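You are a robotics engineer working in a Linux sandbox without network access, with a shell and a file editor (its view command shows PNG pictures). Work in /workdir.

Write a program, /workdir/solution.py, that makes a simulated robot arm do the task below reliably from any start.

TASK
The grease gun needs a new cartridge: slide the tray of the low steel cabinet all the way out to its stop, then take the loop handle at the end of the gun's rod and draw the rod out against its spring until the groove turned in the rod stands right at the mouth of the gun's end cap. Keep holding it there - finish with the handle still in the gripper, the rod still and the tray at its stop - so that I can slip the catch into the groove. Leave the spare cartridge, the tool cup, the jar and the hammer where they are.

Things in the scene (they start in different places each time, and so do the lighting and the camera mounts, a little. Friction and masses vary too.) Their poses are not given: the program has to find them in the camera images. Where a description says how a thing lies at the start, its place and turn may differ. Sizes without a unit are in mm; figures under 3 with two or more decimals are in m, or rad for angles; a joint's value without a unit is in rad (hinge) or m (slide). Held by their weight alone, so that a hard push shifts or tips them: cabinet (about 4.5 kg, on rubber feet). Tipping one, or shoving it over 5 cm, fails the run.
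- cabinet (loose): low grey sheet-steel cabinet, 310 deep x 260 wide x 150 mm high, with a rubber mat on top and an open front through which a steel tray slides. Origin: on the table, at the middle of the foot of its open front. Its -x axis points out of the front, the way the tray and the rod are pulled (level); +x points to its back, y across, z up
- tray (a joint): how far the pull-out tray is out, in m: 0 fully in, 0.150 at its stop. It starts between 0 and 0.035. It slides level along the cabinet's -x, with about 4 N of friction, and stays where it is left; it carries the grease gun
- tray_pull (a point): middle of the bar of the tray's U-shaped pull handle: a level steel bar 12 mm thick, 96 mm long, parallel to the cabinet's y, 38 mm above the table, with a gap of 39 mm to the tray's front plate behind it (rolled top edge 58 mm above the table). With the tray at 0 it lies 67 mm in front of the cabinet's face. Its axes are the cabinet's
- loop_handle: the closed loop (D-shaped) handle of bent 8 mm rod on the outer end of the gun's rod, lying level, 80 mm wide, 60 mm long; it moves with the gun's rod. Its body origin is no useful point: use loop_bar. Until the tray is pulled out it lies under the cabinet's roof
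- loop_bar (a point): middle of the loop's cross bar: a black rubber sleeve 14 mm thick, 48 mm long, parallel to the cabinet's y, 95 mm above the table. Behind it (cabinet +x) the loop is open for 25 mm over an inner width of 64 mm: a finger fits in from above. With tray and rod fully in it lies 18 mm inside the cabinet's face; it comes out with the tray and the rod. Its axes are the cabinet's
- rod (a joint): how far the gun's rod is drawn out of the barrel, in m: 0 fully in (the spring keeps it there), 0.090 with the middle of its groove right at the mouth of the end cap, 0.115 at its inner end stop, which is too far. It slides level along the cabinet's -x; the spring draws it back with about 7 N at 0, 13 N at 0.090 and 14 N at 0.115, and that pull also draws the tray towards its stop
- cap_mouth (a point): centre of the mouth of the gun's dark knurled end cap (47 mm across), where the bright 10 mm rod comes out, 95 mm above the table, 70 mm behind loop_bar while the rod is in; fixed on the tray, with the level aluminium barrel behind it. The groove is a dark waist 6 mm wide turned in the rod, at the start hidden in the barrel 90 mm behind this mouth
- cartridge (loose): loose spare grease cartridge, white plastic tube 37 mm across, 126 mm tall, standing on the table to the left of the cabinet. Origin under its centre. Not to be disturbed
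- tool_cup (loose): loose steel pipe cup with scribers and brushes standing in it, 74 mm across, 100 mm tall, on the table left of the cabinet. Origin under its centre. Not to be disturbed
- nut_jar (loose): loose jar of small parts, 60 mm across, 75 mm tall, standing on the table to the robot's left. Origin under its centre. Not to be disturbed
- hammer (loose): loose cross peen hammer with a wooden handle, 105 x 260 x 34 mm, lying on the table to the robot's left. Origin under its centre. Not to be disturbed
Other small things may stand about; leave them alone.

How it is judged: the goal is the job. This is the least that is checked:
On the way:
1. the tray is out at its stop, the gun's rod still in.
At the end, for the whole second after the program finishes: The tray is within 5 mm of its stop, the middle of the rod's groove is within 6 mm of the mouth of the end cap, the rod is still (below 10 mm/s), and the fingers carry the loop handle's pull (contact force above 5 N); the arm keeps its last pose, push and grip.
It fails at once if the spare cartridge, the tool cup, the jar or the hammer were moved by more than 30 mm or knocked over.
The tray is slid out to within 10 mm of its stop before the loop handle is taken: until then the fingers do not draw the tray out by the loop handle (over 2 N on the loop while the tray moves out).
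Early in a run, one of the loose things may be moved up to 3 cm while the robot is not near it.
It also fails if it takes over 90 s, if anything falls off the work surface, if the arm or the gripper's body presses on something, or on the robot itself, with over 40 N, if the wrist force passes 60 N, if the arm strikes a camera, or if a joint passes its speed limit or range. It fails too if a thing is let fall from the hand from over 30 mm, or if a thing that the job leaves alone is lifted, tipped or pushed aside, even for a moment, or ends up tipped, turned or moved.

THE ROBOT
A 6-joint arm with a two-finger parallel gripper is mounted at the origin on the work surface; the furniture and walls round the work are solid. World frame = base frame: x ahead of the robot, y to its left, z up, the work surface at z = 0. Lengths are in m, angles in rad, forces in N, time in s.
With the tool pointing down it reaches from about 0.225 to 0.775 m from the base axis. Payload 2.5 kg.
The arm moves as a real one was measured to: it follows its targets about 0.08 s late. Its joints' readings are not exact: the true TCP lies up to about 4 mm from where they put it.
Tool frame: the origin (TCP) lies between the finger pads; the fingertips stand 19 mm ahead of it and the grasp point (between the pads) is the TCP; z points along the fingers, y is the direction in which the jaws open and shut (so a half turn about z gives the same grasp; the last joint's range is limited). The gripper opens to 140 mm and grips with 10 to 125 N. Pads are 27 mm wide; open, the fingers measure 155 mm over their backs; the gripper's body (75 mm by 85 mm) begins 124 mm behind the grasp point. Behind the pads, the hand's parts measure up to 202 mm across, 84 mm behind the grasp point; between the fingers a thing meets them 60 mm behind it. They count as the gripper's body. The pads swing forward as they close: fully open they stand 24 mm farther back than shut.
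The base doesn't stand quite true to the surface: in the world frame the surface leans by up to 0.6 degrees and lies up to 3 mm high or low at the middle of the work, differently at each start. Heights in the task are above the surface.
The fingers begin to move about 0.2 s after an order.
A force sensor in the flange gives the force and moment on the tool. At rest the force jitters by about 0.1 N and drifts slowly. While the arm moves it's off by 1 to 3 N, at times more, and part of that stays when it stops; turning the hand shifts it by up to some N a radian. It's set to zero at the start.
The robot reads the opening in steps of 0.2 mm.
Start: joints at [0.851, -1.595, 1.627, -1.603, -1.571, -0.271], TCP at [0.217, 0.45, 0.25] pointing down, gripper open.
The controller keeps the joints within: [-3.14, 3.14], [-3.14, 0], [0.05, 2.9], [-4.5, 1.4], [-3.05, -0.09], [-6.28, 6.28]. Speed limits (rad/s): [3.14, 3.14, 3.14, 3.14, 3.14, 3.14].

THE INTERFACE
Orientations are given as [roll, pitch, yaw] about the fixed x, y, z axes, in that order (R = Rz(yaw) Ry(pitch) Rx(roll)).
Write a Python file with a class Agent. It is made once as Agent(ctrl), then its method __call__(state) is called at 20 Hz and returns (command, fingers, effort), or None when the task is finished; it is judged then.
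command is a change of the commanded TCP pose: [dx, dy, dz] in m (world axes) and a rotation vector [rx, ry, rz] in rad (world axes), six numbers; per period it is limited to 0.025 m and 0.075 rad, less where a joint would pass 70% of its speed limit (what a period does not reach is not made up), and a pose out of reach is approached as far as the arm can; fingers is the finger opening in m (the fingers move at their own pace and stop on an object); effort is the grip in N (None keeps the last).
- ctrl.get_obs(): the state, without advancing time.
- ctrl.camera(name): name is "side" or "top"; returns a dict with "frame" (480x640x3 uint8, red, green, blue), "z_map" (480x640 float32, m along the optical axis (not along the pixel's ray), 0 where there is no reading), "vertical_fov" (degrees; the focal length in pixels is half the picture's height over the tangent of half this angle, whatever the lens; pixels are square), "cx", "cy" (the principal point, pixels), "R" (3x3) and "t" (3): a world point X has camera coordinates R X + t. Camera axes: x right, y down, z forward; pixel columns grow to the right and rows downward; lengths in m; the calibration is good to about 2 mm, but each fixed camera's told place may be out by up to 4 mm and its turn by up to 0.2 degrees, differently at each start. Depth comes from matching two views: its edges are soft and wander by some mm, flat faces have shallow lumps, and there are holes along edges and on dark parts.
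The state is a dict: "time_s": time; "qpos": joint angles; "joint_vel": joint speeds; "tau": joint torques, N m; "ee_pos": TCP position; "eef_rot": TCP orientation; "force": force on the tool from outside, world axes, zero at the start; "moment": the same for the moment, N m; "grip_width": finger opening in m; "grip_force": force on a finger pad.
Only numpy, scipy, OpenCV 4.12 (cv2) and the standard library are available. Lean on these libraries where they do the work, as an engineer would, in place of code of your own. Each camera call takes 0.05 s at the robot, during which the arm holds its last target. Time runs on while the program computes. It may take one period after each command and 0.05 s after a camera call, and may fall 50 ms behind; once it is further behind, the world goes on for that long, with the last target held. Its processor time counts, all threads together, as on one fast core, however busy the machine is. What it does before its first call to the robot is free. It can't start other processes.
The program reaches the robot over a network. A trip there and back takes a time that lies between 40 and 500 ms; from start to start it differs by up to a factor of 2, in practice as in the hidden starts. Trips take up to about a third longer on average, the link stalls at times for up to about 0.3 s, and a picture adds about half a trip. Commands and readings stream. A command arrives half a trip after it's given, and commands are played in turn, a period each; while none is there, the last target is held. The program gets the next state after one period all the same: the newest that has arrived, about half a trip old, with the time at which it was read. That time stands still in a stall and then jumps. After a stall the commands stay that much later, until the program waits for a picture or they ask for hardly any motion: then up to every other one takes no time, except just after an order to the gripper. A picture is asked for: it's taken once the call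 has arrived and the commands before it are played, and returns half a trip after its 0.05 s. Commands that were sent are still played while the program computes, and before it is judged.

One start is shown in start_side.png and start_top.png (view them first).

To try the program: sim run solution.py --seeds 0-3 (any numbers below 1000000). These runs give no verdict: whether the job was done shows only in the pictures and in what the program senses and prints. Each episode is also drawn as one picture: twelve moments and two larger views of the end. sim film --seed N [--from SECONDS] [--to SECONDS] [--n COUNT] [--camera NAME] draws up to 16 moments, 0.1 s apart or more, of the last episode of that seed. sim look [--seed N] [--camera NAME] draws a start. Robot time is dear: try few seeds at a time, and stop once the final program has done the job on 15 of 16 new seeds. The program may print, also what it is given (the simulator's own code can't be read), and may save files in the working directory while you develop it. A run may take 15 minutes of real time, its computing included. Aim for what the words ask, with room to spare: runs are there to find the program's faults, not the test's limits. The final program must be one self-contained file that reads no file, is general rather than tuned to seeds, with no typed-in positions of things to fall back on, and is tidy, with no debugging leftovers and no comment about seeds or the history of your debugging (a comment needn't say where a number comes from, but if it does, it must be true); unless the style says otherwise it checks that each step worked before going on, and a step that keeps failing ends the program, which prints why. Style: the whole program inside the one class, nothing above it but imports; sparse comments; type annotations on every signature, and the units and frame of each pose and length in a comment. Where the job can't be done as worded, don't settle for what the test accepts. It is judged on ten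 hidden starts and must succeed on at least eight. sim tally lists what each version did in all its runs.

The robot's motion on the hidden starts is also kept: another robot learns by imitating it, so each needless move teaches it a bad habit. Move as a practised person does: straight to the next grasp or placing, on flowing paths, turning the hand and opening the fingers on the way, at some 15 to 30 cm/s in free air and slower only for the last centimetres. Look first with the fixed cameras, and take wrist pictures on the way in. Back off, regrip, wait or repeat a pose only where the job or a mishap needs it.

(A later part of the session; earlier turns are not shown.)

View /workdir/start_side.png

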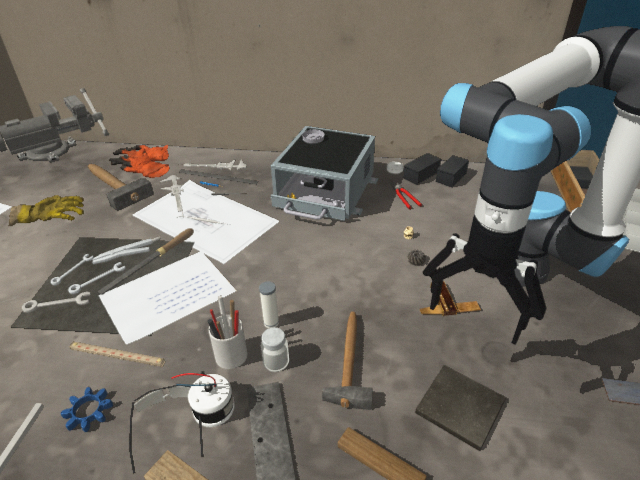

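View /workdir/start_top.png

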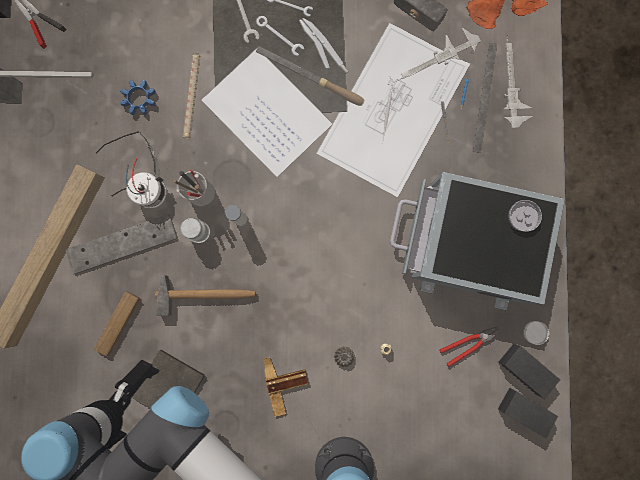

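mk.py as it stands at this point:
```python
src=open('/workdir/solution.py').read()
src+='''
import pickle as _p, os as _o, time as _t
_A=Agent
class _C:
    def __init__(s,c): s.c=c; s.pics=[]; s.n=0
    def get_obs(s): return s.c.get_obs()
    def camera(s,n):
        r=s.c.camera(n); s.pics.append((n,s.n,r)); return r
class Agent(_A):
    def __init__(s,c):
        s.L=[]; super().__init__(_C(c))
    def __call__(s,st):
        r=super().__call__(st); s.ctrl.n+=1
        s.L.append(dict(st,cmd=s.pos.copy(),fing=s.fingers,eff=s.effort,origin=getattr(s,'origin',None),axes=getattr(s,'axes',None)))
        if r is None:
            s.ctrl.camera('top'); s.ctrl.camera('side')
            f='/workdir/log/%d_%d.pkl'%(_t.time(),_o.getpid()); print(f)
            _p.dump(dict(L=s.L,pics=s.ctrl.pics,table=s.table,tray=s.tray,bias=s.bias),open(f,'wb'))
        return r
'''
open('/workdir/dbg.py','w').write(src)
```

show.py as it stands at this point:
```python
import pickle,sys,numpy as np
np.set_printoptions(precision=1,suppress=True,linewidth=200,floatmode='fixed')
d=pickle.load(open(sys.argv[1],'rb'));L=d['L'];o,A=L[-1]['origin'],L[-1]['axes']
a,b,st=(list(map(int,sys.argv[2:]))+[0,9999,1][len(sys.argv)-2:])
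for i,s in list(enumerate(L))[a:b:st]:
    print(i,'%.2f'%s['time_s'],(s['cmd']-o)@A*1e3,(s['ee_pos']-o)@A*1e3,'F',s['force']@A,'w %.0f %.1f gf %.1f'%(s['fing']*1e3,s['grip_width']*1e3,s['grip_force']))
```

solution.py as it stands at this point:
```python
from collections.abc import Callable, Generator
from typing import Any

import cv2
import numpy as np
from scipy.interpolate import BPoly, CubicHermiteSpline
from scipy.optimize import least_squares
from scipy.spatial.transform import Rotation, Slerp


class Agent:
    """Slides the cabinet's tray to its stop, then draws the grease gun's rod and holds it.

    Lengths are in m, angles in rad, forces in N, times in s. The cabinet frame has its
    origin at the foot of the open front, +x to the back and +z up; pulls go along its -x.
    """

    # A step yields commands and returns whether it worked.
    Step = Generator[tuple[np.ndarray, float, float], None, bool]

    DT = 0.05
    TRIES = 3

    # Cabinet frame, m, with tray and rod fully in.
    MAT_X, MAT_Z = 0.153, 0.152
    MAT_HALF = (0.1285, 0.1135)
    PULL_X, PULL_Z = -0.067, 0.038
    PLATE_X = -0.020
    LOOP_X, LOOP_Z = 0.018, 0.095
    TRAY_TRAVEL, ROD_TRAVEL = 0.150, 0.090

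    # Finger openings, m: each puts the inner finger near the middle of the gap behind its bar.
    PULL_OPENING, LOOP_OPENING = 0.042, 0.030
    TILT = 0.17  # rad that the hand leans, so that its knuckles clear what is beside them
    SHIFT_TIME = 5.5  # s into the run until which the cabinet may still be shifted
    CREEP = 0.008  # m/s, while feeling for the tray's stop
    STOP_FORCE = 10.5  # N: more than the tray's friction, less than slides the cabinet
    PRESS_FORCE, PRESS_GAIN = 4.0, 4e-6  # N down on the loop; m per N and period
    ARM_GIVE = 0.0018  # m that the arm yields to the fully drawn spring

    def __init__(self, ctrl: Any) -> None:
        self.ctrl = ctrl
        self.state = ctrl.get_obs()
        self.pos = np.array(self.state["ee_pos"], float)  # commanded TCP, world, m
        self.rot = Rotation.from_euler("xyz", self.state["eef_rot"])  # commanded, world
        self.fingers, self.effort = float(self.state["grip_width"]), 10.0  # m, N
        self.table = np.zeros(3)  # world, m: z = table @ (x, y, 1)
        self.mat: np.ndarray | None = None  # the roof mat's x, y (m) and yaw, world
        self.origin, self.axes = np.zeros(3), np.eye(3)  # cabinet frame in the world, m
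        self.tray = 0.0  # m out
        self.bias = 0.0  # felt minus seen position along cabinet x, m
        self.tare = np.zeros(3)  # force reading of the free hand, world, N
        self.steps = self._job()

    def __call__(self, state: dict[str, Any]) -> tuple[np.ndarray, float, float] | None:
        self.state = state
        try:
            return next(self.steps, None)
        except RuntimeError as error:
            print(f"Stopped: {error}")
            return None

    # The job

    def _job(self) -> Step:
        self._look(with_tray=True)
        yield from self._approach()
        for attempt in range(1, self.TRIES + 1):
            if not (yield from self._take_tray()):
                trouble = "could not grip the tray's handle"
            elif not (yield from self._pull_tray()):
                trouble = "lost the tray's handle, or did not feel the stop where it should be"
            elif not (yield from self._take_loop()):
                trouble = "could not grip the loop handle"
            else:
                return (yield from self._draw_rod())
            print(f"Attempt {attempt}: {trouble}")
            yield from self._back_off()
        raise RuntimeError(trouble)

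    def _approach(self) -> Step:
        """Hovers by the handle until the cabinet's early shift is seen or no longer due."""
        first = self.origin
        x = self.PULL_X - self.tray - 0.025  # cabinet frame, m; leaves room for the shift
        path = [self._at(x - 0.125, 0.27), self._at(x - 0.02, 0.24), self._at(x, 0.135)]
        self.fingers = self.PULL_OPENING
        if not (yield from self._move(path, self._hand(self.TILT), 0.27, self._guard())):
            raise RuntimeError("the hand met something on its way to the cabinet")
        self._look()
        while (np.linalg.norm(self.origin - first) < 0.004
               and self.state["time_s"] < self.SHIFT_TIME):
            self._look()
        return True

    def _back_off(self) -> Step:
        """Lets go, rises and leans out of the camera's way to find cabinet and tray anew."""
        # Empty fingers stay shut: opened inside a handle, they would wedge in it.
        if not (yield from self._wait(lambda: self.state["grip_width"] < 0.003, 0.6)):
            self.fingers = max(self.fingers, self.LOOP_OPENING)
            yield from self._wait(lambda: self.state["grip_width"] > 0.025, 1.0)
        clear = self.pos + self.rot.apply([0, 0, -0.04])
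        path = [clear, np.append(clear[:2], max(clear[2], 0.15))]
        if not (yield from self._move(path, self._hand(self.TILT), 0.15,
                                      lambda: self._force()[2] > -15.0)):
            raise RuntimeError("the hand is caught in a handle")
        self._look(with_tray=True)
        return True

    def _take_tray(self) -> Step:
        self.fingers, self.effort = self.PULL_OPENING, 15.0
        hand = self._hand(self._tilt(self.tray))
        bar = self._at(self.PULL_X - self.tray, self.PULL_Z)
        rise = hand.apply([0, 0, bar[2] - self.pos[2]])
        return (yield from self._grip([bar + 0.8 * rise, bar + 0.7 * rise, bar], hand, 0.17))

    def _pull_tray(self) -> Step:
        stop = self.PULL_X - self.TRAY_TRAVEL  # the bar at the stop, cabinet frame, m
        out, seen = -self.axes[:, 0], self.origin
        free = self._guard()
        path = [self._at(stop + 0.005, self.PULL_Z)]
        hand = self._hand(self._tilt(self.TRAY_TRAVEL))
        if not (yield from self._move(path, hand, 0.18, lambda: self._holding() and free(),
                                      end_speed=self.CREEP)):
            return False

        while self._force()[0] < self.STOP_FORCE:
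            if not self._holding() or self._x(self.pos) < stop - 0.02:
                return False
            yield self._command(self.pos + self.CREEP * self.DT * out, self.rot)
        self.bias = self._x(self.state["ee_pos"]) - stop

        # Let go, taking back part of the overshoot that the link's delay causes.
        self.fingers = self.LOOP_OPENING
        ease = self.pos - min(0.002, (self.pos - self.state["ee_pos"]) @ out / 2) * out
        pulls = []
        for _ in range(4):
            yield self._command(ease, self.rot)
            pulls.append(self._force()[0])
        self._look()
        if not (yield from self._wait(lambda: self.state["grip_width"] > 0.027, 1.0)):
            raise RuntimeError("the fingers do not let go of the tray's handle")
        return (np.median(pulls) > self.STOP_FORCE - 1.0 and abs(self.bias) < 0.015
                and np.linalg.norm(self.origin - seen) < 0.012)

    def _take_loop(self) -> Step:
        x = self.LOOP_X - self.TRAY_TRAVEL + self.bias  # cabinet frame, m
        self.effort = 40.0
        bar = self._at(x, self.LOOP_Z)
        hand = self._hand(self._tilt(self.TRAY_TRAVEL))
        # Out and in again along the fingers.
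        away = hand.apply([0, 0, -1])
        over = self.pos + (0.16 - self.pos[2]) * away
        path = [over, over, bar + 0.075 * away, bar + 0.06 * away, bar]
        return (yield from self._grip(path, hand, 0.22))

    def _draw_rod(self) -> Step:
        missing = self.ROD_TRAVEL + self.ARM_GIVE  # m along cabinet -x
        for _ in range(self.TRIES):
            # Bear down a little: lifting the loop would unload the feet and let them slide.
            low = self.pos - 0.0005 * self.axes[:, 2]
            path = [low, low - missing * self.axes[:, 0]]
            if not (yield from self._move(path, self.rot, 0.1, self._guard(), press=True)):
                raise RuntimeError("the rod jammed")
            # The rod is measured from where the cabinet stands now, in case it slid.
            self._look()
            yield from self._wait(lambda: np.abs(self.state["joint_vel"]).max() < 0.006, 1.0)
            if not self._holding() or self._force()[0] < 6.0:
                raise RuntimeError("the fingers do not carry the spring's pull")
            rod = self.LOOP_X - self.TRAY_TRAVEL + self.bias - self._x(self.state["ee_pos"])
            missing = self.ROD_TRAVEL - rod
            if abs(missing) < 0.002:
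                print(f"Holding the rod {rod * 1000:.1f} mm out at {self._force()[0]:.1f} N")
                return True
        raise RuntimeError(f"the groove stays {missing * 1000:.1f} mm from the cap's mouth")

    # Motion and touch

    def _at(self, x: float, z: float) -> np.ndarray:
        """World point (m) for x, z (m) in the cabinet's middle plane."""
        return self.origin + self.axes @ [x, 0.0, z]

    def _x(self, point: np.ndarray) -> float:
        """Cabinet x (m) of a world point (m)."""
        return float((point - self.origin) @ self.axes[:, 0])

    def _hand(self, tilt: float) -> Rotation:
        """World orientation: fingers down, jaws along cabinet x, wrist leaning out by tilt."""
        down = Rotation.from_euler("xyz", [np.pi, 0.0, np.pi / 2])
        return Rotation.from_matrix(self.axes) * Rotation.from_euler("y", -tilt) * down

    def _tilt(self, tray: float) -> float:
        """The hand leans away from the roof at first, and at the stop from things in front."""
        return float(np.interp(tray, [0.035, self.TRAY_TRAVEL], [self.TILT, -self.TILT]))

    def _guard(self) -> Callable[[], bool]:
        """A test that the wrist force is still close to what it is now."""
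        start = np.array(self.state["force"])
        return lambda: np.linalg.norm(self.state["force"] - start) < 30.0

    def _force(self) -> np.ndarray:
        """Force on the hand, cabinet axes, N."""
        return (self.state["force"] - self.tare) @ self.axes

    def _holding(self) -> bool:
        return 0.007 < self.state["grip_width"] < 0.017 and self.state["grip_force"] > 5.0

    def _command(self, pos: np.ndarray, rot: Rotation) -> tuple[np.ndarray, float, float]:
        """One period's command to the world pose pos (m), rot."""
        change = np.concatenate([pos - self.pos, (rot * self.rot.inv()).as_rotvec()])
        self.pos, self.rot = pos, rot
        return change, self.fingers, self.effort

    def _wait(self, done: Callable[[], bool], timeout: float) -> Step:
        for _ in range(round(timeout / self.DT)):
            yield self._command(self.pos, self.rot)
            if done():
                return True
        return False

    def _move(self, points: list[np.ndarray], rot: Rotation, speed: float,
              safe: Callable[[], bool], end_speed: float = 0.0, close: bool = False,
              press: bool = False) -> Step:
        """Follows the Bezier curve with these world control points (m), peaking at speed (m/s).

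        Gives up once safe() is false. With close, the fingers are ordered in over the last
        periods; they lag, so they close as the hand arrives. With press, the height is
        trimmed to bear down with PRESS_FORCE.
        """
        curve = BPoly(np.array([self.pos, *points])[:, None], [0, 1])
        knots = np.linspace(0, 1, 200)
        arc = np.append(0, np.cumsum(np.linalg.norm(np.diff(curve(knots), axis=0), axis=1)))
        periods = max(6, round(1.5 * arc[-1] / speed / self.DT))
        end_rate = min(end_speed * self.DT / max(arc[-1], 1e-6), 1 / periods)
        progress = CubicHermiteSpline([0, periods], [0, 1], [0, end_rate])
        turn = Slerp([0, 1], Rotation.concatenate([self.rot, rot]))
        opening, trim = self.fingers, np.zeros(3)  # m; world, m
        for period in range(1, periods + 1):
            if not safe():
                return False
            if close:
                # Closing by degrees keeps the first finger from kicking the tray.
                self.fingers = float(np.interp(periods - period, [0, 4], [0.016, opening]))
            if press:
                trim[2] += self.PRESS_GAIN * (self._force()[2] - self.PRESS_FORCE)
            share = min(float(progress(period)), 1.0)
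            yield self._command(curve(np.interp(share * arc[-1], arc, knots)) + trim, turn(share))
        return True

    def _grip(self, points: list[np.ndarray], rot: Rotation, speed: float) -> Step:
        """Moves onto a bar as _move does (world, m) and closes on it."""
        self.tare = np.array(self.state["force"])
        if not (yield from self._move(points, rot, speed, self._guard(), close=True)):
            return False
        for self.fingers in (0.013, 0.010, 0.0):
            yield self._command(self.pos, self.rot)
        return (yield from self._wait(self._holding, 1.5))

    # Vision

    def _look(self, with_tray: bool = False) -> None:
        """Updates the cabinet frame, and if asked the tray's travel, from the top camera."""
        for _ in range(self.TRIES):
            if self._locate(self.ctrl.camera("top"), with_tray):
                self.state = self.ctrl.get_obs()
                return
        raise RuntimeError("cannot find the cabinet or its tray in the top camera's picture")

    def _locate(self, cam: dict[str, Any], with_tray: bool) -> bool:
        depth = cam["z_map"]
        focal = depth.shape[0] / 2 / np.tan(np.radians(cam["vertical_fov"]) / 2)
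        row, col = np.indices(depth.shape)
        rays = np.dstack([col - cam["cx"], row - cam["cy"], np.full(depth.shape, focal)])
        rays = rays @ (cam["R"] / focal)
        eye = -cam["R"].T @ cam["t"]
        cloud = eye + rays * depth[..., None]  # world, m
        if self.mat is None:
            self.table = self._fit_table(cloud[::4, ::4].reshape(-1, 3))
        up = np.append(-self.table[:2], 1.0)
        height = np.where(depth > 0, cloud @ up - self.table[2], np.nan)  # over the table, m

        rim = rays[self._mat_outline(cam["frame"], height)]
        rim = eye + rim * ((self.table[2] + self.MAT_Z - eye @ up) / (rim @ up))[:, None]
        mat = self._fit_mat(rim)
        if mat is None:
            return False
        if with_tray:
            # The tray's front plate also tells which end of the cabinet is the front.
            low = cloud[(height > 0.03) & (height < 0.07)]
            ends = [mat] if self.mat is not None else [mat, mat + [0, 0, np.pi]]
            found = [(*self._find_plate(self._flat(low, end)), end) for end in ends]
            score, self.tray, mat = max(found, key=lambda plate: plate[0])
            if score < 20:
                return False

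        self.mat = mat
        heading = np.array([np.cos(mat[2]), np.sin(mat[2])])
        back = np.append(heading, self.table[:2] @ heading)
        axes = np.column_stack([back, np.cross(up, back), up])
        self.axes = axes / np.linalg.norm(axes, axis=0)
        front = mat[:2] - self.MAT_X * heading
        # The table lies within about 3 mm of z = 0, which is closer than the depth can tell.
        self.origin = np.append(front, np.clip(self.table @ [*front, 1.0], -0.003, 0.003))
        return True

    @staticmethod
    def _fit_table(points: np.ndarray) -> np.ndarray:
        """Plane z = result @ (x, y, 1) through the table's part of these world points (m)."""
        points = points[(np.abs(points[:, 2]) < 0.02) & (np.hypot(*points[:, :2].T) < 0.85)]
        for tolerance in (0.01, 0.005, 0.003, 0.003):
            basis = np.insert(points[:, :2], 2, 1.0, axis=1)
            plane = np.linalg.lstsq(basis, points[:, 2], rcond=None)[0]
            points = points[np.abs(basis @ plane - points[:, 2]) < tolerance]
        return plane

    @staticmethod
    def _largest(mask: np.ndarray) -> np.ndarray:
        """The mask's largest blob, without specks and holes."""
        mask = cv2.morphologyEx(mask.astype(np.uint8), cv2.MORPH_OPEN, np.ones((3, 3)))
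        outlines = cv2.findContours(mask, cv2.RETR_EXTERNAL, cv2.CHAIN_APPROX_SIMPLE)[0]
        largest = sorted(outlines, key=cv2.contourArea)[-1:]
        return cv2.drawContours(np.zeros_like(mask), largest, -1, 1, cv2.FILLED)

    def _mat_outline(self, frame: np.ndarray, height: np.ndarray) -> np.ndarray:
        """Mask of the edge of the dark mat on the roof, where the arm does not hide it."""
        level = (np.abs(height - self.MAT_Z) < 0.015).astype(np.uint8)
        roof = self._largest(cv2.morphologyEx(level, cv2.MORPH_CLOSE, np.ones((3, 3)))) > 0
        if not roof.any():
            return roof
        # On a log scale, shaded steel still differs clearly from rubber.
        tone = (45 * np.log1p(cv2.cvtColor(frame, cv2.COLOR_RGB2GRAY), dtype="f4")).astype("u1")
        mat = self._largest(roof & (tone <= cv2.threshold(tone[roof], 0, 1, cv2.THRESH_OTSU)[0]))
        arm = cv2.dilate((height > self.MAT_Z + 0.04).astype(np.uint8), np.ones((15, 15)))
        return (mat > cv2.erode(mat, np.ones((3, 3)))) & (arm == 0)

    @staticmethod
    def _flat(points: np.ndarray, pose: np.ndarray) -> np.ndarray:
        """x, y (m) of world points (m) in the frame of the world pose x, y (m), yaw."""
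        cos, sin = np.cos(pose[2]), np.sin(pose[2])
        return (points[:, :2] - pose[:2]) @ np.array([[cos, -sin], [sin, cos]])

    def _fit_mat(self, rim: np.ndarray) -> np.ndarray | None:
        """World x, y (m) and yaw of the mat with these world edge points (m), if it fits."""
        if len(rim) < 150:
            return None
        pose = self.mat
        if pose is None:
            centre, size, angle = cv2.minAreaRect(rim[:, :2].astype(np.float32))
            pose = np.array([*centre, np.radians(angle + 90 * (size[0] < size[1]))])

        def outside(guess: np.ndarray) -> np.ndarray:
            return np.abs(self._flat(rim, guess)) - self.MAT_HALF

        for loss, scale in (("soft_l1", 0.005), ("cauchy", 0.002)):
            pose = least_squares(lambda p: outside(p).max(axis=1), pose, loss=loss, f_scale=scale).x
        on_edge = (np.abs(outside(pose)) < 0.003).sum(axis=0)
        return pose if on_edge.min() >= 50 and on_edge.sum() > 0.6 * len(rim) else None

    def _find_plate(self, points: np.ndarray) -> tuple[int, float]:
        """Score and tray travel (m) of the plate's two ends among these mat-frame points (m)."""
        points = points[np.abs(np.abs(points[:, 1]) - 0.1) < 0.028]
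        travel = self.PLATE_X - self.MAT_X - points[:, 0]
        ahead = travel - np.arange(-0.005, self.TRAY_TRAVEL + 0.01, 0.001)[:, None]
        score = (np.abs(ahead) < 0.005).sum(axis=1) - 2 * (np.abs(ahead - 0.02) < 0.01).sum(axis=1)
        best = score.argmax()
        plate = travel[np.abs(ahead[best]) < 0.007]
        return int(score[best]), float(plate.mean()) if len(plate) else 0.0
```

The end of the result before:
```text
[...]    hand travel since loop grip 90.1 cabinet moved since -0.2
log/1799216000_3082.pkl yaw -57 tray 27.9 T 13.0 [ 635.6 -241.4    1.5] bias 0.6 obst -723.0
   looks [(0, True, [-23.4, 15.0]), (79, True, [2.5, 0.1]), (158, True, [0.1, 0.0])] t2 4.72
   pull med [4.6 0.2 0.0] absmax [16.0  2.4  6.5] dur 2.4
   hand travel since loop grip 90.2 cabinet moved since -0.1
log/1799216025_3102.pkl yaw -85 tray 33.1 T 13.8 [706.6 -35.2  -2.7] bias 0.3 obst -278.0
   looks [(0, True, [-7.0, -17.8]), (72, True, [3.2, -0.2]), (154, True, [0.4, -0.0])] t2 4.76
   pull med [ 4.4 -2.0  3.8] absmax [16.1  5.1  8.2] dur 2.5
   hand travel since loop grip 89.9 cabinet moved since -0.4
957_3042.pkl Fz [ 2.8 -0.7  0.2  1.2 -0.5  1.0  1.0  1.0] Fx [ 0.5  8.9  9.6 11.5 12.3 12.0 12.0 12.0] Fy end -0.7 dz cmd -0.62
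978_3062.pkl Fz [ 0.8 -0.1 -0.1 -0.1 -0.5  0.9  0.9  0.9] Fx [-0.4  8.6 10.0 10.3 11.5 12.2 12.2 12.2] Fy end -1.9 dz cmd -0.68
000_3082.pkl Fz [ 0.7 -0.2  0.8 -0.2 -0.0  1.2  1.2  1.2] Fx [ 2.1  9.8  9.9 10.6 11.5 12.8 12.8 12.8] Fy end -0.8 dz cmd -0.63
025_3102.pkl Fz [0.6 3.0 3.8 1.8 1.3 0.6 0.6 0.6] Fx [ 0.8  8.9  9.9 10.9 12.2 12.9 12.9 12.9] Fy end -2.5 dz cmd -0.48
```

```bash
cd /workdir; python3 - <<'E'
s=open('solution.py').read()
s=s.replace("PRESS_FORCE, PRESS_GAIN = 4.0, 4e-6","PRESS_FORCE, PRESS_GAIN = 2.0, 6e-6")
s=s.replace("""            # Bear down a little: lifting the loop would unload the feet and let them slide.
""","""            # Bear down, but barely: lifting the loop lets the cabinet's feet slide, and
            # leaning on it rocks the cabinet.
""")
open('solution.py','w').write(s)
E
awk 'length>100' solution.py; (sim run solution.py --seeds 200-207; sim run solution.py --seeds 208-215) | grep -v -e drawn -e printed: | sed 's/peaks (.*)://' | paste - - - ; sim tally | tail -1
```

```text
seed 200: ran (16.02 s)	   {'wrist_N': 22.37, 'joint_speed': 0.17}	    Holding the rod 89.8 mm out at 13.7 N
seed 201: ran (14.67 s)	   {'wrist_N': 20.14, 'joint_speed': 0.15}	    Holding the rod 89.7 mm out at 13.5 N
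seed 202: ran (15.74 s)	   {'wrist_N': 18.85, 'joint_speed': 0.18}	    Holding the rod 89.9 mm out at 13.6 N
seed 203: ran (14.02 s)	   {'wrist_N': 22.01, 'joint_speed': 0.14}	    Holding the rod 89.6 mm out at 12.9 N
seed 204: ran (15.77 s)	   {'wrist_N': 21.19, 'joint_speed': 0.17}	    Holding the rod 89.6 mm out at 12.4 N
seed 205: ran (15.83 s)	   {'wrist_N': 17.99, 'joint_speed': 0.15}	    Holding the rod 89.3 mm out at 13.6 N
seed 206: ran (15.56 s)	   {'wrist_N': 16.1, 'joint_speed': 0.17}	    Holding the rod 89.8 mm out at 13.8 N
seed 207: ran (15.42 s)	   {'wrist_N': 20.43, 'joint_speed': 0.16}	    Holding the rod 89.7 mm out at 13.5 N
8 run	seed 208: ran (15.52 s)	   {'wrist_N': 20.84, 'joint_speed': 0.18}
    Holding the rod 89.9 mm out at 13.3 N	seed 209: ran (19.41 s)	   {'wrist_N': 19.96, 'joint_speed': 0.17}
    Attempt 1: lost the tray's handle, or did not feel the stop where it should be	    Holding the rod 89.7 mm out at 12.4 N	seed 210: ran (15.45 s)
   {'wrist_N': 22.21, 'joint_speed': 0.16}	    Holding the rod 89.7 mm out at 12.3 N	seed 211: ran (15.67 s)
   {'wrist_N': 16.2, 'joint_speed': 0.17}	    Holding the rod 89.7 mm out at 12.8 N	seed 212: ran (15.13 s)
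   {'wrist_N': 16.52, 'joint_speed': 0.16}	    Holding the rod 89.6 mm out at 12.5 N	seed 213: ran (14.92 s)
   {'wrist_N': 19.37, 'joint_speed': 0.2}	    Holding the rod 90.0 mm out at 13.6 N	seed 214: ran (14.77 s)
   {'wrist_N': 17.61, 'joint_speed': 0.19}	    Holding the rod 89.9 mm out at 13.5 N	seed 215: ran (15.78 s)
   {'wrist_N': 14.7, 'joint_speed': 0.18}	    Holding the rod 89.9 mm out at 12.9 N	8 run
version 20, solution.py as it stands: 16 runs, on seeds 200-215; peak wrist force 22 N, highest fall 0 mm, largest shift of a thing to be left alone 0 mm
```

```bash
cd /workdir; cp $(ls -t pics/film_*_209.png | head -1) Z.png; mv log/* old; python3 mk.py; sim run dbg.py --seeds 209 | grep -v drawn; python3 sm.py log/*; python3 show.py log/* 112 165
```

View /workdir/Z.png

```text
seed 209: ran (20.03 s)
  peaks (forces smoothed over 0.04 s; joint_speed as a share of its limit): {'wrist_N': 19.96, 'joint_speed': 0.17}
  printed:
    Attempt 1: lost the tray's handle, or did not feel the stop where it should be
    Holding the rod 89.7 mm out at 12.4 N
    /workdir/log/1799216204_3429.pkl
1 run
log/1799216204_3429.pkl yaw -72 tray 140.8 T 17.9 [608.0 -55.7  -0.4] bias -4.1 obst -353.0
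   looks [(0, True, [15.6, 11.6]), (68, True, [1.8, -0.1]), (122, True, [1.8, 0.0]), (159, True, [1.8, 0.1]), (234, True, [0.3, -0.0])] t2 4.13
   close 42:0.0 42:-0.1 42:-0.3 42:0.0 37:-0.9 30:-0.5 22:-0.5 17:-5.3 13:-0.7 11:0.1 11:-3.2 11:-3.1 11:-3.2 11:-3.4 | Fyz [ 0.4 -1.3]
   close 42:0.0 42:0.1 42:-0.5 42:-0.0 36:-0.4 29:-0.6 23:-0.6 17:-4.8 13:-1.3 11:-3.3 11:-3.5 11:-3.5 11:-4.0 11:-3.8 | Fyz [0.1 4.5]
   close 30:0.0 30:0.7 30:-1.1 30:-1.8 30:-1.0 29:-1.1 29:-1.1 29:-1.1 16:-1.1 13:2.2 12:1.6 12:1.7 12:1.5 12:1.7 | Fyz [0.4 0.9]
   pull med [ 5.1  0.0 -1.3] absmax [11.6  3.9  6.9] dur 1.3
   hand travel since loop grip 90.3 cabinet moved since -0.3
112 6.15 [-190.9   -0.0   38.0] [-106.9   -0.1   37.8] F [ 8.4  1.7 -4.7] w 0 11.0 gf 14.9
113 6.15 [-197.1   -0.0   38.0] [-106.9   -0.1   37.8] F [ 8.4  1.7 -4.7] w 0 11.0 gf 14.9
114 6.15 [-202.3   -0.0   38.0] [-106.9   -0.1   37.8] F [ 8.4  1.7 -4.7] w 0 11.0 gf 14.9
115 6.42 [-206.3   -0.0   38.0] [-148.3   -0.1   38.0] F [1.5 0.0 0.4] w 0 11.0 gf 15.3
116 6.48 [-209.0   -0.0   38.0] [-149.3   -0.1   38.1] F [ 5.4  0.6 -0.4] w 0 11.0 gf 15.1
117 6.53 [-210.2   -0.0   38.0] [-149.4   -0.1   38.1] F [ 5.4  1.0 -0.5] w 0 11.0 gf 15.1
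118 6.57 [-208.2   -0.0   38.0] [-150.3   -0.1   38.1] F [13.2  0.6  1.3] w 30 11.0 gf 15.3
119 6.63 [-208.2   -0.0   38.0] [-157.9   -0.1   38.1] F [ 9.1 -0.3  2.3] w 30 11.0 gf 15.4
120 6.67 [-208.2   -0.0   38.0] [-164.8   -0.1   38.1] F [ 7.1 -0.9  3.5] w 30 11.0 gf 15.5
121 6.72 [-208.2   -0.0   38.0] [-173.1   -0.1   38.2] F [ 6.5 -1.8  3.8] w 30 11.0 gf 15.5
122 6.78 [-208.2   -0.0   38.0] [-180.9   -0.1   38.2] F [ 5.6 -2.1  6.2] w 30 11.0 gf 15.6
123 7.44 [-208.2   -0.0   38.0] [-208.2   -0.0   38.0] F [1.2 1.7 0.2] w 30 29.9 gf 0.0
124 7.47 [-208.2   -0.0   38.0] [-208.2   -0.0   38.0] F [ 1.3  1.9 -0.1] w 30 29.9 gf 0.0
125 7.52 [-208.2   -0.0   38.0] [-208.2   -0.0   38.0] F [1.3 1.6 0.2] w 30 29.9 gf 0.0
126 7.57 [-208.2   -0.0   38.0] [-208.2   -0.0   38.0] F [1.4 1.8 0.3] w 30 29.9 gf 0.0
127 7.62 [-208.2   -0.0   38.0] [-208.2   -0.0   38.0] F [1.3 1.7 0.0] w 30 29.9 gf 0.0
128 7.67 [-208.2   -0.0   38.0] [-208.2   -0.0   38.0] F [1.3 1.8 0.4] w 30 29.9 gf 0.0
129 7.72 [-208.2   -0.0   38.0] [-208.2   -0.0   38.0] F [ 1.1  1.7 -0.2] w 30 29.9 gf 0.0
130 7.77 [-208.2   -0.0   38.0] [-208.2   -0.0   38.0] F [1.4 1.6 0.1] w 30 29.9 gf 0.0
131 7.83 [-208.2   -0.0   38.0] [-208.2   -0.0   38.0] F [1.3 1.8 0.3] w 30 29.9 gf 0.0
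132 7.88 [-208.2   -0.0   38.0] [-208.2   -0.0   38.0] F [1.4 2.0 0.2] w 30 29.9 gf 0.0
133 7.93 [-208.2   -0.0   38.0] [-208.2   -0.0   38.0] F [1.3 1.4 0.0] w 30 29.9 gf 0.0
134 7.98 [-208.2   -0.0   38.0] [-208.2   -0.0   38.0] F [1.4 1.4 0.3] w 30 29.9 gf 0.0
135 8.04 [-208.2   -0.0   38.0] [-208.2   -0.0   38.0] F [1.2 1.4 0.2] w 30 29.9 gf 0.0
136 8.07 [-208.1   -0.0   38.6] [-208.2   -0.0   38.0] F [1.2 1.8 0.1] w 30 29.9 gf 0.0
137 8.08 [-207.8   -0.0   40.4] [-208.2   -0.0   38.0] F [ 1.1  1.8 -0.0] w 30 29.9 gf 0.0
138 8.13 [-207.4   -0.0   43.2] [-208.2   -0.0   38.0] F [1.3 1.6 0.0] w 30 29.9 gf 0.0
139 8.23 [-206.8   -0.0   47.0] [-208.2   -0.0   38.0] F [1.1 1.7 0.1] w 30 29.9 gf 0.0
140 8.28 [-206.2   -0.0   51.5] [-208.2   -0.0   38.0] F [ 1.5  1.6 -0.1] w 30 29.9 gf 0.0
141 8.32 [-205.6   -0.0   56.9] [-208.2   -0.0   38.0] F [ 1.0  2.1 -0.1] w 30 29.9 gf 0.0
142 8.38 [-205.0   -0.1   62.8] [-208.2   -0.0   38.1] F [ 1.2  1.6 -0.5] w 30 29.9 gf 0.0
143 8.43 [-204.3   -0.1   69.2] [-208.1   -0.1   38.8] F [ 1.5  1.4 -0.4] w 30 29.9 gf 0.0
144 8.48 [-203.8   -0.1   76.1] [-207.7   -0.2   40.8] F [ 1.6  0.8 -0.6] w 30 29.9 gf 0.0
145 8.53 [-203.3   -0.2   83.2] [-207.3   -0.2   43.1] F [0.5 1.7 0.0] w 30 29.9 gf 0.0
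146 8.57 [-202.9   -0.2   90.5] [-206.7   -0.2   46.8] F [ 1.5  1.6 -0.4] w 30 29.9 gf 0.0
147 8.62 [-202.5   -0.2   97.8] [-206.2   -0.2   50.5] F [1.8 2.4 0.2] w 30 29.9 gf 0.0
148 8.67 [-202.2   -0.3  105.1] [-205.6   -0.2   55.6] F [1.3 2.1 0.7] w 30 29.9 gf 0.0
149 8.72 [-201.9   -0.3  112.3] [-205.0   -0.2   61.4] F [0.9 1.3 0.1] w 30 29.9 gf 0.0
150 8.78 [-201.8   -0.4  119.1] [-204.2   -0.2   69.9] F [ 1.8  2.4 -0.2] w 30 29.9 gf 0.0
151 8.84 [-201.6   -0.4  125.6] [-203.6   -0.2   77.9] F [ 1.1  3.0 -0.1] w 30 29.9 gf 0.0
152 8.88 [-201.5   -0.5  131.5] [-203.2   -0.2   83.8] F [ 1.9  1.2 -0.3] w 30 29.9 gf 0.0
153 8.93 [-201.5   -0.5  136.9] [-202.9   -0.2   90.5] F [ 3.1  2.1 -1.1] w 30 29.9 gf 0.0
154 8.97 [-201.4   -0.6  141.5] [-202.6   -0.3   96.2] F [ 1.8  1.5 -0.5] w 30 29.9 gf 0.0
155 9.04 [-201.4   -0.6  145.3] [-202.1   -0.3  105.8] F [ 1.7  2.1 -0.3] w 30 29.9 gf 0.0
156 9.09 [-201.4   -0.6  148.2] [-201.9   -0.3  112.8] F [ 0.9  1.6 -0.6] w 30 29.9 gf 0.0
157 9.12 [-201.4   -0.6  150.0] [-201.8   -0.3  117.4] F [ 1.4  2.2 -1.1] w 30 29.9 gf 0.0
158 9.18 [-201.4   -0.6  150.6] [-201.7   -0.4  125.0] F [ 0.5  1.4 -0.1] w 30 29.9 gf 0.0
159 9.23 [-201.1   -0.6  149.8] [-201.6   -0.4  131.0] F [1.1 2.1 0.2] w 42 29.9 gf 0.0
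160 9.66 [-200.4   -0.5  147.6] [-201.4   -0.6  150.6] F [ 0.9  2.0 -0.7] w 42 29.9 gf 0.0
161 9.68 [-199.3   -0.4  144.0] [-201.4   -0.6  150.6] F [ 0.9  2.1 -0.8] w 42 29.9 gf 0.0
162 9.72 [-198.0   -0.2  139.2] [-201.4   -0.6  150.6] F [ 0.5  2.3 -0.7] w 42 29.9 gf 0.0
163 9.82 [-197.0   -0.1  133.4] [-201.4   -0.6  150.6] F [ 0.9  2.1 -0.7] w 42 29.9 gf 0.0
164 9.85 [-196.4    0.0  126.6] [-201.3   -0.6  150.5] F [ 0.5  2.0 -0.4] w 42 29.9 gf 0.0
```

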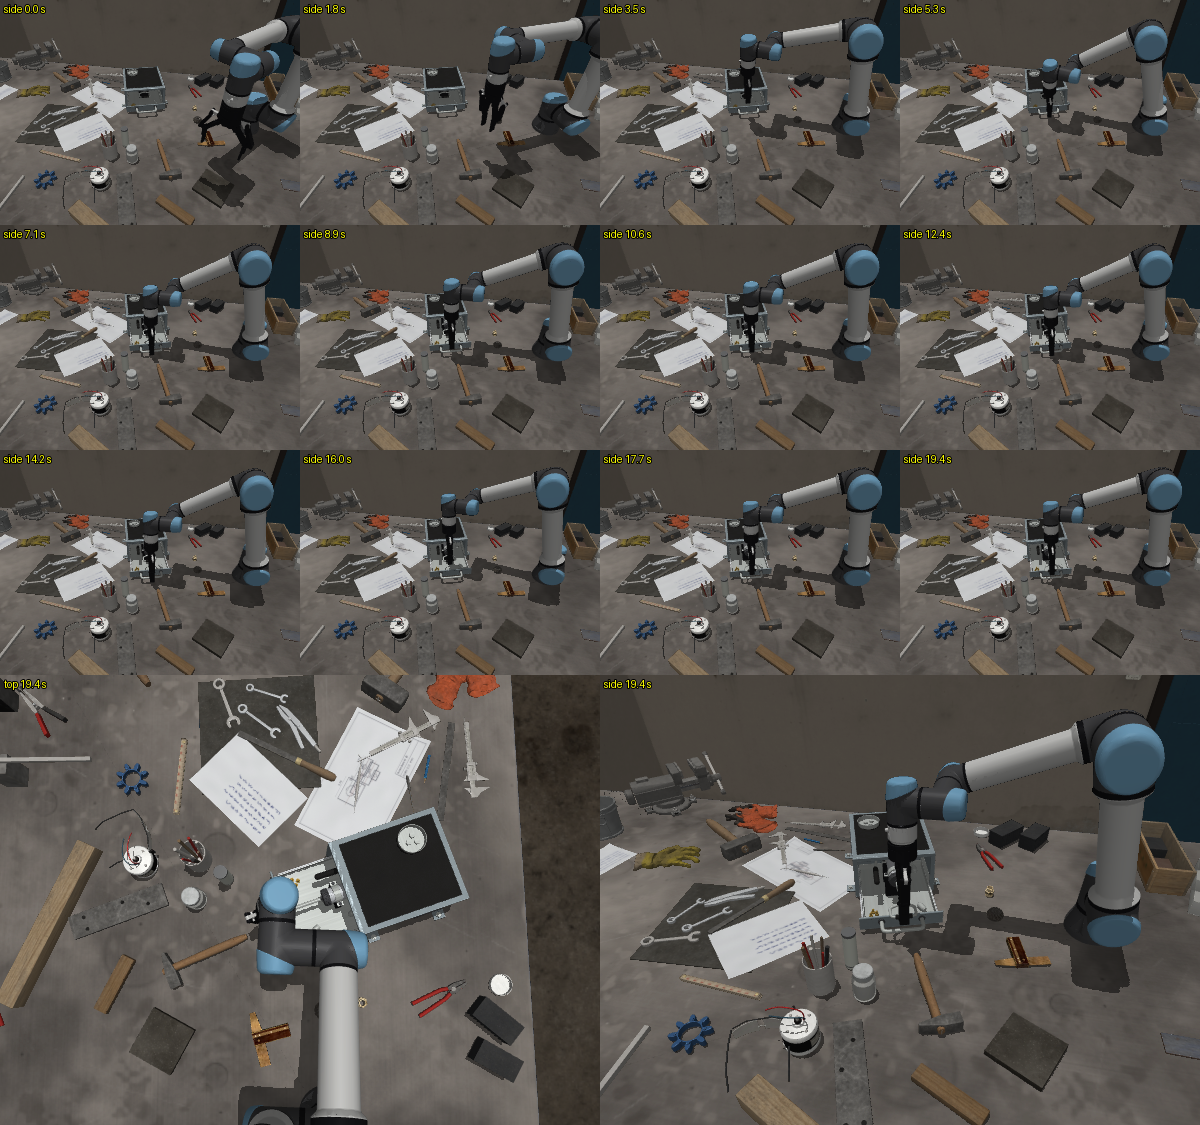

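```bash
cd /workdir; python3 - <<'E'
s=open('solution.py').read()
a="""        while self._force()[0] < self.STOP_FORCE:
"""
assert a in s
s=s.replace(a,"""        # Readings lag, and a jerk earlier in the pull must not pass for the stop.
        while self._force()[0] < self.STOP_FORCE or self._x(self.state["ee_pos"]) > stop + 0.012:
""")
open('solution.py','w').write(s)
E
awk 'length>100' solution.py; (sim run solution.py --seeds 209; sim run solution.py --seeds 300-307; sim run solution.py --seeds 308-315) | grep -v -e drawn -e printed: -e ' run$' | sed 's/peaks (.*)://' | tr '\n' ' ' | sed 's/seed /\nseed /g' ; echo; sim tally | tail -1; sed -n 1,165p solution.py
```

```text

seed 209: ran (14.57 s)    {'wrist_N': 19.72, 'joint_speed': 0.16}     Holding the rod 89.8 mm out at 13.1 N 
seed 300: ran (15.52 s)    {'wrist_N': 15.15, 'joint_speed': 0.18}     Holding the rod 89.8 mm out at 11.6 N 
seed 301: ran (15.87 s)    {'wrist_N': 18.09, 'joint_speed': 0.22}     Holding the rod 89.9 mm out at 13.0 N 
seed 302: ran (16.81 s)    {'wrist_N': 15.37, 'joint_speed': 0.21}     Holding the rod 89.9 mm out at 13.1 N 
seed 303: ran (16.29 s)    {'wrist_N': 18.4, 'joint_speed': 0.16}     Holding the rod 89.7 mm out at 12.9 N 
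seed 304: ran (14.64 s)    {'wrist_N': 20.26, 'joint_speed': 0.17}     Holding the rod 89.8 mm out at 12.6 N 
seed 305: ran (15.75 s)    {'wrist_N': 21.69, 'joint_speed': 0.17}     Holding the rod 89.8 mm out at 13.1 N 
seed 306: ran (15.51 s)    {'wrist_N': 17.66, 'joint_speed': 0.24}     Holding the rod 90.0 mm out at 12.5 N 
seed 307: ran (15.66 s)    {'wrist_N': 17.54, 'joint_speed': 0.24}     Holding the rod 89.9 mm out at 13.2 N 
seed 308: ran (14.78 s)    {'wrist_N': 22.8, 'joint_speed': 0.16}     Holding the rod 89.6 mm out at 12.9 N 
seed 309: ran (15.32 s)    {'wrist_N': 17.17, 'joint_speed': 0.21}     Holding the rod 89.7 mm out at 13.5 N 
seed 310: ran (15.43 s)    {'wrist_N': 16.6, 'joint_speed': 0.18}     Holding the rod 89.9 mm out at 13.5 N 
seed 311: ran (14.27 s)    {'wrist_N': 21.33, 'joint_speed': 0.18}     Holding the rod 89.8 mm out at 12.7 N 
seed 312: ran (15.77 s)    {'wrist_N': 16.78, 'joint_speed': 0.14}     Holding the rod 89.4 mm out at 13.4 N 
seed 313: ran (15.18 s)    {'wrist_N': 19.72, 'joint_speed': 0.18}     Holding the rod 89.4 mm out at 12.9 N 
seed 314: ran (14.38 s)    {'wrist_N': 19.76, 'joint_speed': 0.17}     Holding the rod 89.9 mm out at 12.7 N 
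seed 315: ran (14.43 s)    {'wrist_N': 17.14, 'joint_speed': 0.22}     Holding the rod 89.9 mm out at 13.0 N 
version 22, solution.py as it stands: 17 runs, on seeds 209,300-315; peak wrist force 23 N, highest fall 0 mm, largest shift of a thing to be left alone 0 mm
from collections.abc import Callable, Generator
from typing import Any

import cv2
import numpy as np
from scipy.interpolate import BPoly, CubicHermiteSpline
from scipy.optimize import least_squares
from scipy.spatial.transform import Rotation, Slerp


class Agent:
    """Slides the cabinet's tray to its stop, then draws the grease gun's rod and holds it.

    Lengths are in m, angles in rad, forces in N, times in s. The cabinet frame has its
    origin at the foot of the open front, +x to the back and +z up; pulls go along its -x.
    """

    # A step yields commands and returns whether it worked.
    Step = Generator[tuple[np.ndarray, float, float], None, bool]

    DT = 0.05
    TRIES = 3

    # Cabinet frame, m, with tray and rod fully in.
    MAT_X, MAT_Z = 0.153, 0.152
    MAT_HALF = (0.1285, 0.1135)
    PULL_X, PULL_Z = -0.067, 0.038
    PLATE_X = -0.020
    LOOP_X, LOOP_Z = 0.018, 0.095
    TRAY_TRAVEL, ROD_TRAVEL = 0.150, 0.090

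    # Finger openings, m: each puts the inner finger near the middle of the gap behind its bar.
    PULL_OPENING, LOOP_OPENING = 0.042, 0.030
    TILT = 0.17  # rad that the hand leans, so that its knuckles clear what is beside them
    SHIFT_TIME = 5.5  # s into the run until which the cabinet may still be shifted
    CREEP = 0.008  # m/s, while feeling for the tray's stop
    STOP_FORCE = 10.5  # N: more than the tray's friction, less than slides the cabinet
    PRESS_FORCE, PRESS_GAIN = 2.0, 6e-6  # N down on the loop; m per N and period
    ARM_GIVE = 0.0018  # m that the arm yields to the fully drawn spring

    def __init__(self, ctrl: Any) -> None:
        self.ctrl = ctrl
        self.state = ctrl.get_obs()
        self.pos = np.array(self.state["ee_pos"], float)  # commanded TCP, world, m
        self.rot = Rotation.from_euler("xyz", self.state["eef_rot"])  # commanded, world
        self.fingers, self.effort = float(self.state["grip_width"]), 10.0  # m, N
        self.table = np.zeros(3)  # world, m: z = table @ (x, y, 1)
        self.mat: np.ndarray | None = None  # the roof mat's x, y (m) and yaw, world
        self.origin, self.axes = np.zeros(3), np.eye(3)  # cabinet frame in the world, m
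        self.tray = 0.0  # m out
        self.bias = 0.0  # felt minus seen position along cabinet x, m
        self.tare = np.zeros(3)  # force reading of the free hand, world, N
        self.steps = self._job()

    def __call__(self, state: dict[str, Any]) -> tuple[np.ndarray, float, float] | None:
        self.state = state
        try:
            return next(self.steps, None)
        except RuntimeError as error:
            print(f"Stopped: {error}")
            return None

    # The job

    def _job(self) -> Step:
        self._look(with_tray=True)
        yield from self._approach()
        for attempt in range(1, self.TRIES + 1):
            if not (yield from self._take_tray()):
                trouble = "could not grip the tray's handle"
            elif not (yield from self._pull_tray()):
                trouble = "lost the tray's handle, or did not feel the stop where it should be"
            elif not (yield from self._take_loop()):
                trouble = "could not grip the loop handle"
            else:
                return (yield from self._draw_rod())
            print(f"Attempt {attempt}: {trouble}")
            yield from self._back_off()
        raise RuntimeError(trouble)

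    def _approach(self) -> Step:
        """Hovers by the handle until the cabinet's early shift is seen or no longer due."""
        first = self.origin
        x = self.PULL_X - self.tray - 0.025  # cabinet frame, m; leaves room for the shift
        path = [self._at(x - 0.125, 0.27), self._at(x - 0.02, 0.24), self._at(x, 0.135)]
        self.fingers = self.PULL_OPENING
        if not (yield from self._move(path, self._hand(self.TILT), 0.27, self._guard())):
            raise RuntimeError("the hand met something on its way to the cabinet")
        self._look()
        while (np.linalg.norm(self.origin - first) < 0.004
               and self.state["time_s"] < self.SHIFT_TIME):
            self._look()
        return True

    def _back_off(self) -> Step:
        """Lets go, rises and leans out of the camera's way to find cabinet and tray anew."""
        # Empty fingers stay shut: opened inside a handle, they would wedge in it.
        if not (yield from self._wait(lambda: self.state["grip_width"] < 0.003, 0.6)):
            self.fingers = max(self.fingers, self.LOOP_OPENING)
            yield from self._wait(lambda: self.state["grip_width"] > 0.025, 1.0)
        clear = self.pos + self.rot.apply([0, 0, -0.04])
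        path = [clear, np.append(clear[:2], max(clear[2], 0.15))]
        if not (yield from self._move(path, self._hand(self.TILT), 0.15,
                                      lambda: self._force()[2] > -15.0)):
            raise RuntimeError("the hand is caught in a handle")
        self._look(with_tray=True)
        return True

    def _take_tray(self) -> Step:
        self.fingers, self.effort = self.PULL_OPENING, 15.0
        hand = self._hand(self._tilt(self.tray))
        bar = self._at(self.PULL_X - self.tray, self.PULL_Z)
        rise = hand.apply([0, 0, bar[2] - self.pos[2]])
        return (yield from self._grip([bar + 0.8 * rise, bar + 0.7 * rise, bar], hand, 0.17))

    def _pull_tray(self) -> Step:
        stop = self.PULL_X - self.TRAY_TRAVEL  # the bar at the stop, cabinet frame, m
        out, seen = -self.axes[:, 0], self.origin
        free = self._guard()
        path = [self._at(stop + 0.005, self.PULL_Z)]
        hand = self._hand(self._tilt(self.TRAY_TRAVEL))
        if not (yield from self._move(path, hand, 0.18, lambda: self._holding() and free(),
                                      end_speed=self.CREEP)):
            return False

        # Readings lag, and a jerk earlier in the pull must not pass for the stop.
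        while self._force()[0] < self.STOP_FORCE or self._x(self.state["ee_pos"]) > stop + 0.012:
            if not self._holding() or self._x(self.pos) < stop - 0.02:
                return False
            yield self._command(self.pos + self.CREEP * self.DT * out, self.rot)
        self.bias = self._x(self.state["ee_pos"]) - stop

        # Let go, taking back part of the overshoot that the link's delay causes.
        self.fingers = self.LOOP_OPENING
        ease = self.pos - min(0.002, (self.pos - self.state["ee_pos"]) @ out / 2) * out
        pulls = []
        for _ in range(4):
            yield self._command(ease, self.rot)
            pulls.append(self._force()[0])
        self._look()
        if not (yield from self._wait(lambda: self.state["grip_width"] > 0.027, 1.0)):
            raise RuntimeError("the fingers do not let go of the tray's handle")
        return (np.median(pulls) > self.STOP_FORCE - 1.0 and abs(self.bias) < 0.015
                and np.linalg.norm(self.origin - seen) < 0.012)

    def _take_loop(self) -> Step:
        x = self.LOOP_X - self.TRAY_TRAVEL + self.bias  # cabinet frame, m
        self.effort = 40.0
        bar = self._at(x, self.LOOP_Z)
        hand = self._hand(self._tilt(self.TRAY_TRAVEL))
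        # Out and in again along the fingers.
        away = hand.apply([0, 0, -1])
        over = self.pos + (0.16 - self.pos[2]) * away
        path = [over, over, bar + 0.075 * away, bar + 0.06 * away, bar]
        return (yield from self._grip(path, hand, 0.22))

    def _draw_rod(self) -> Step:
        missing = self.ROD_TRAVEL + self.ARM_GIVE  # m along cabinet -x
        for _ in range(self.TRIES):
            # Bear down, but barely: lifting the loop lets the cabinet's feet slide, and
            # leaning on it rocks the cabinet.
            low = self.pos - 0.0005 * self.axes[:, 2]
            path = [low, low - missing * self.axes[:, 0]]
            if not (yield from self._move(path, self.rot, 0.1, self._guard(), press=True)):
                raise RuntimeError("the rod jammed")
```

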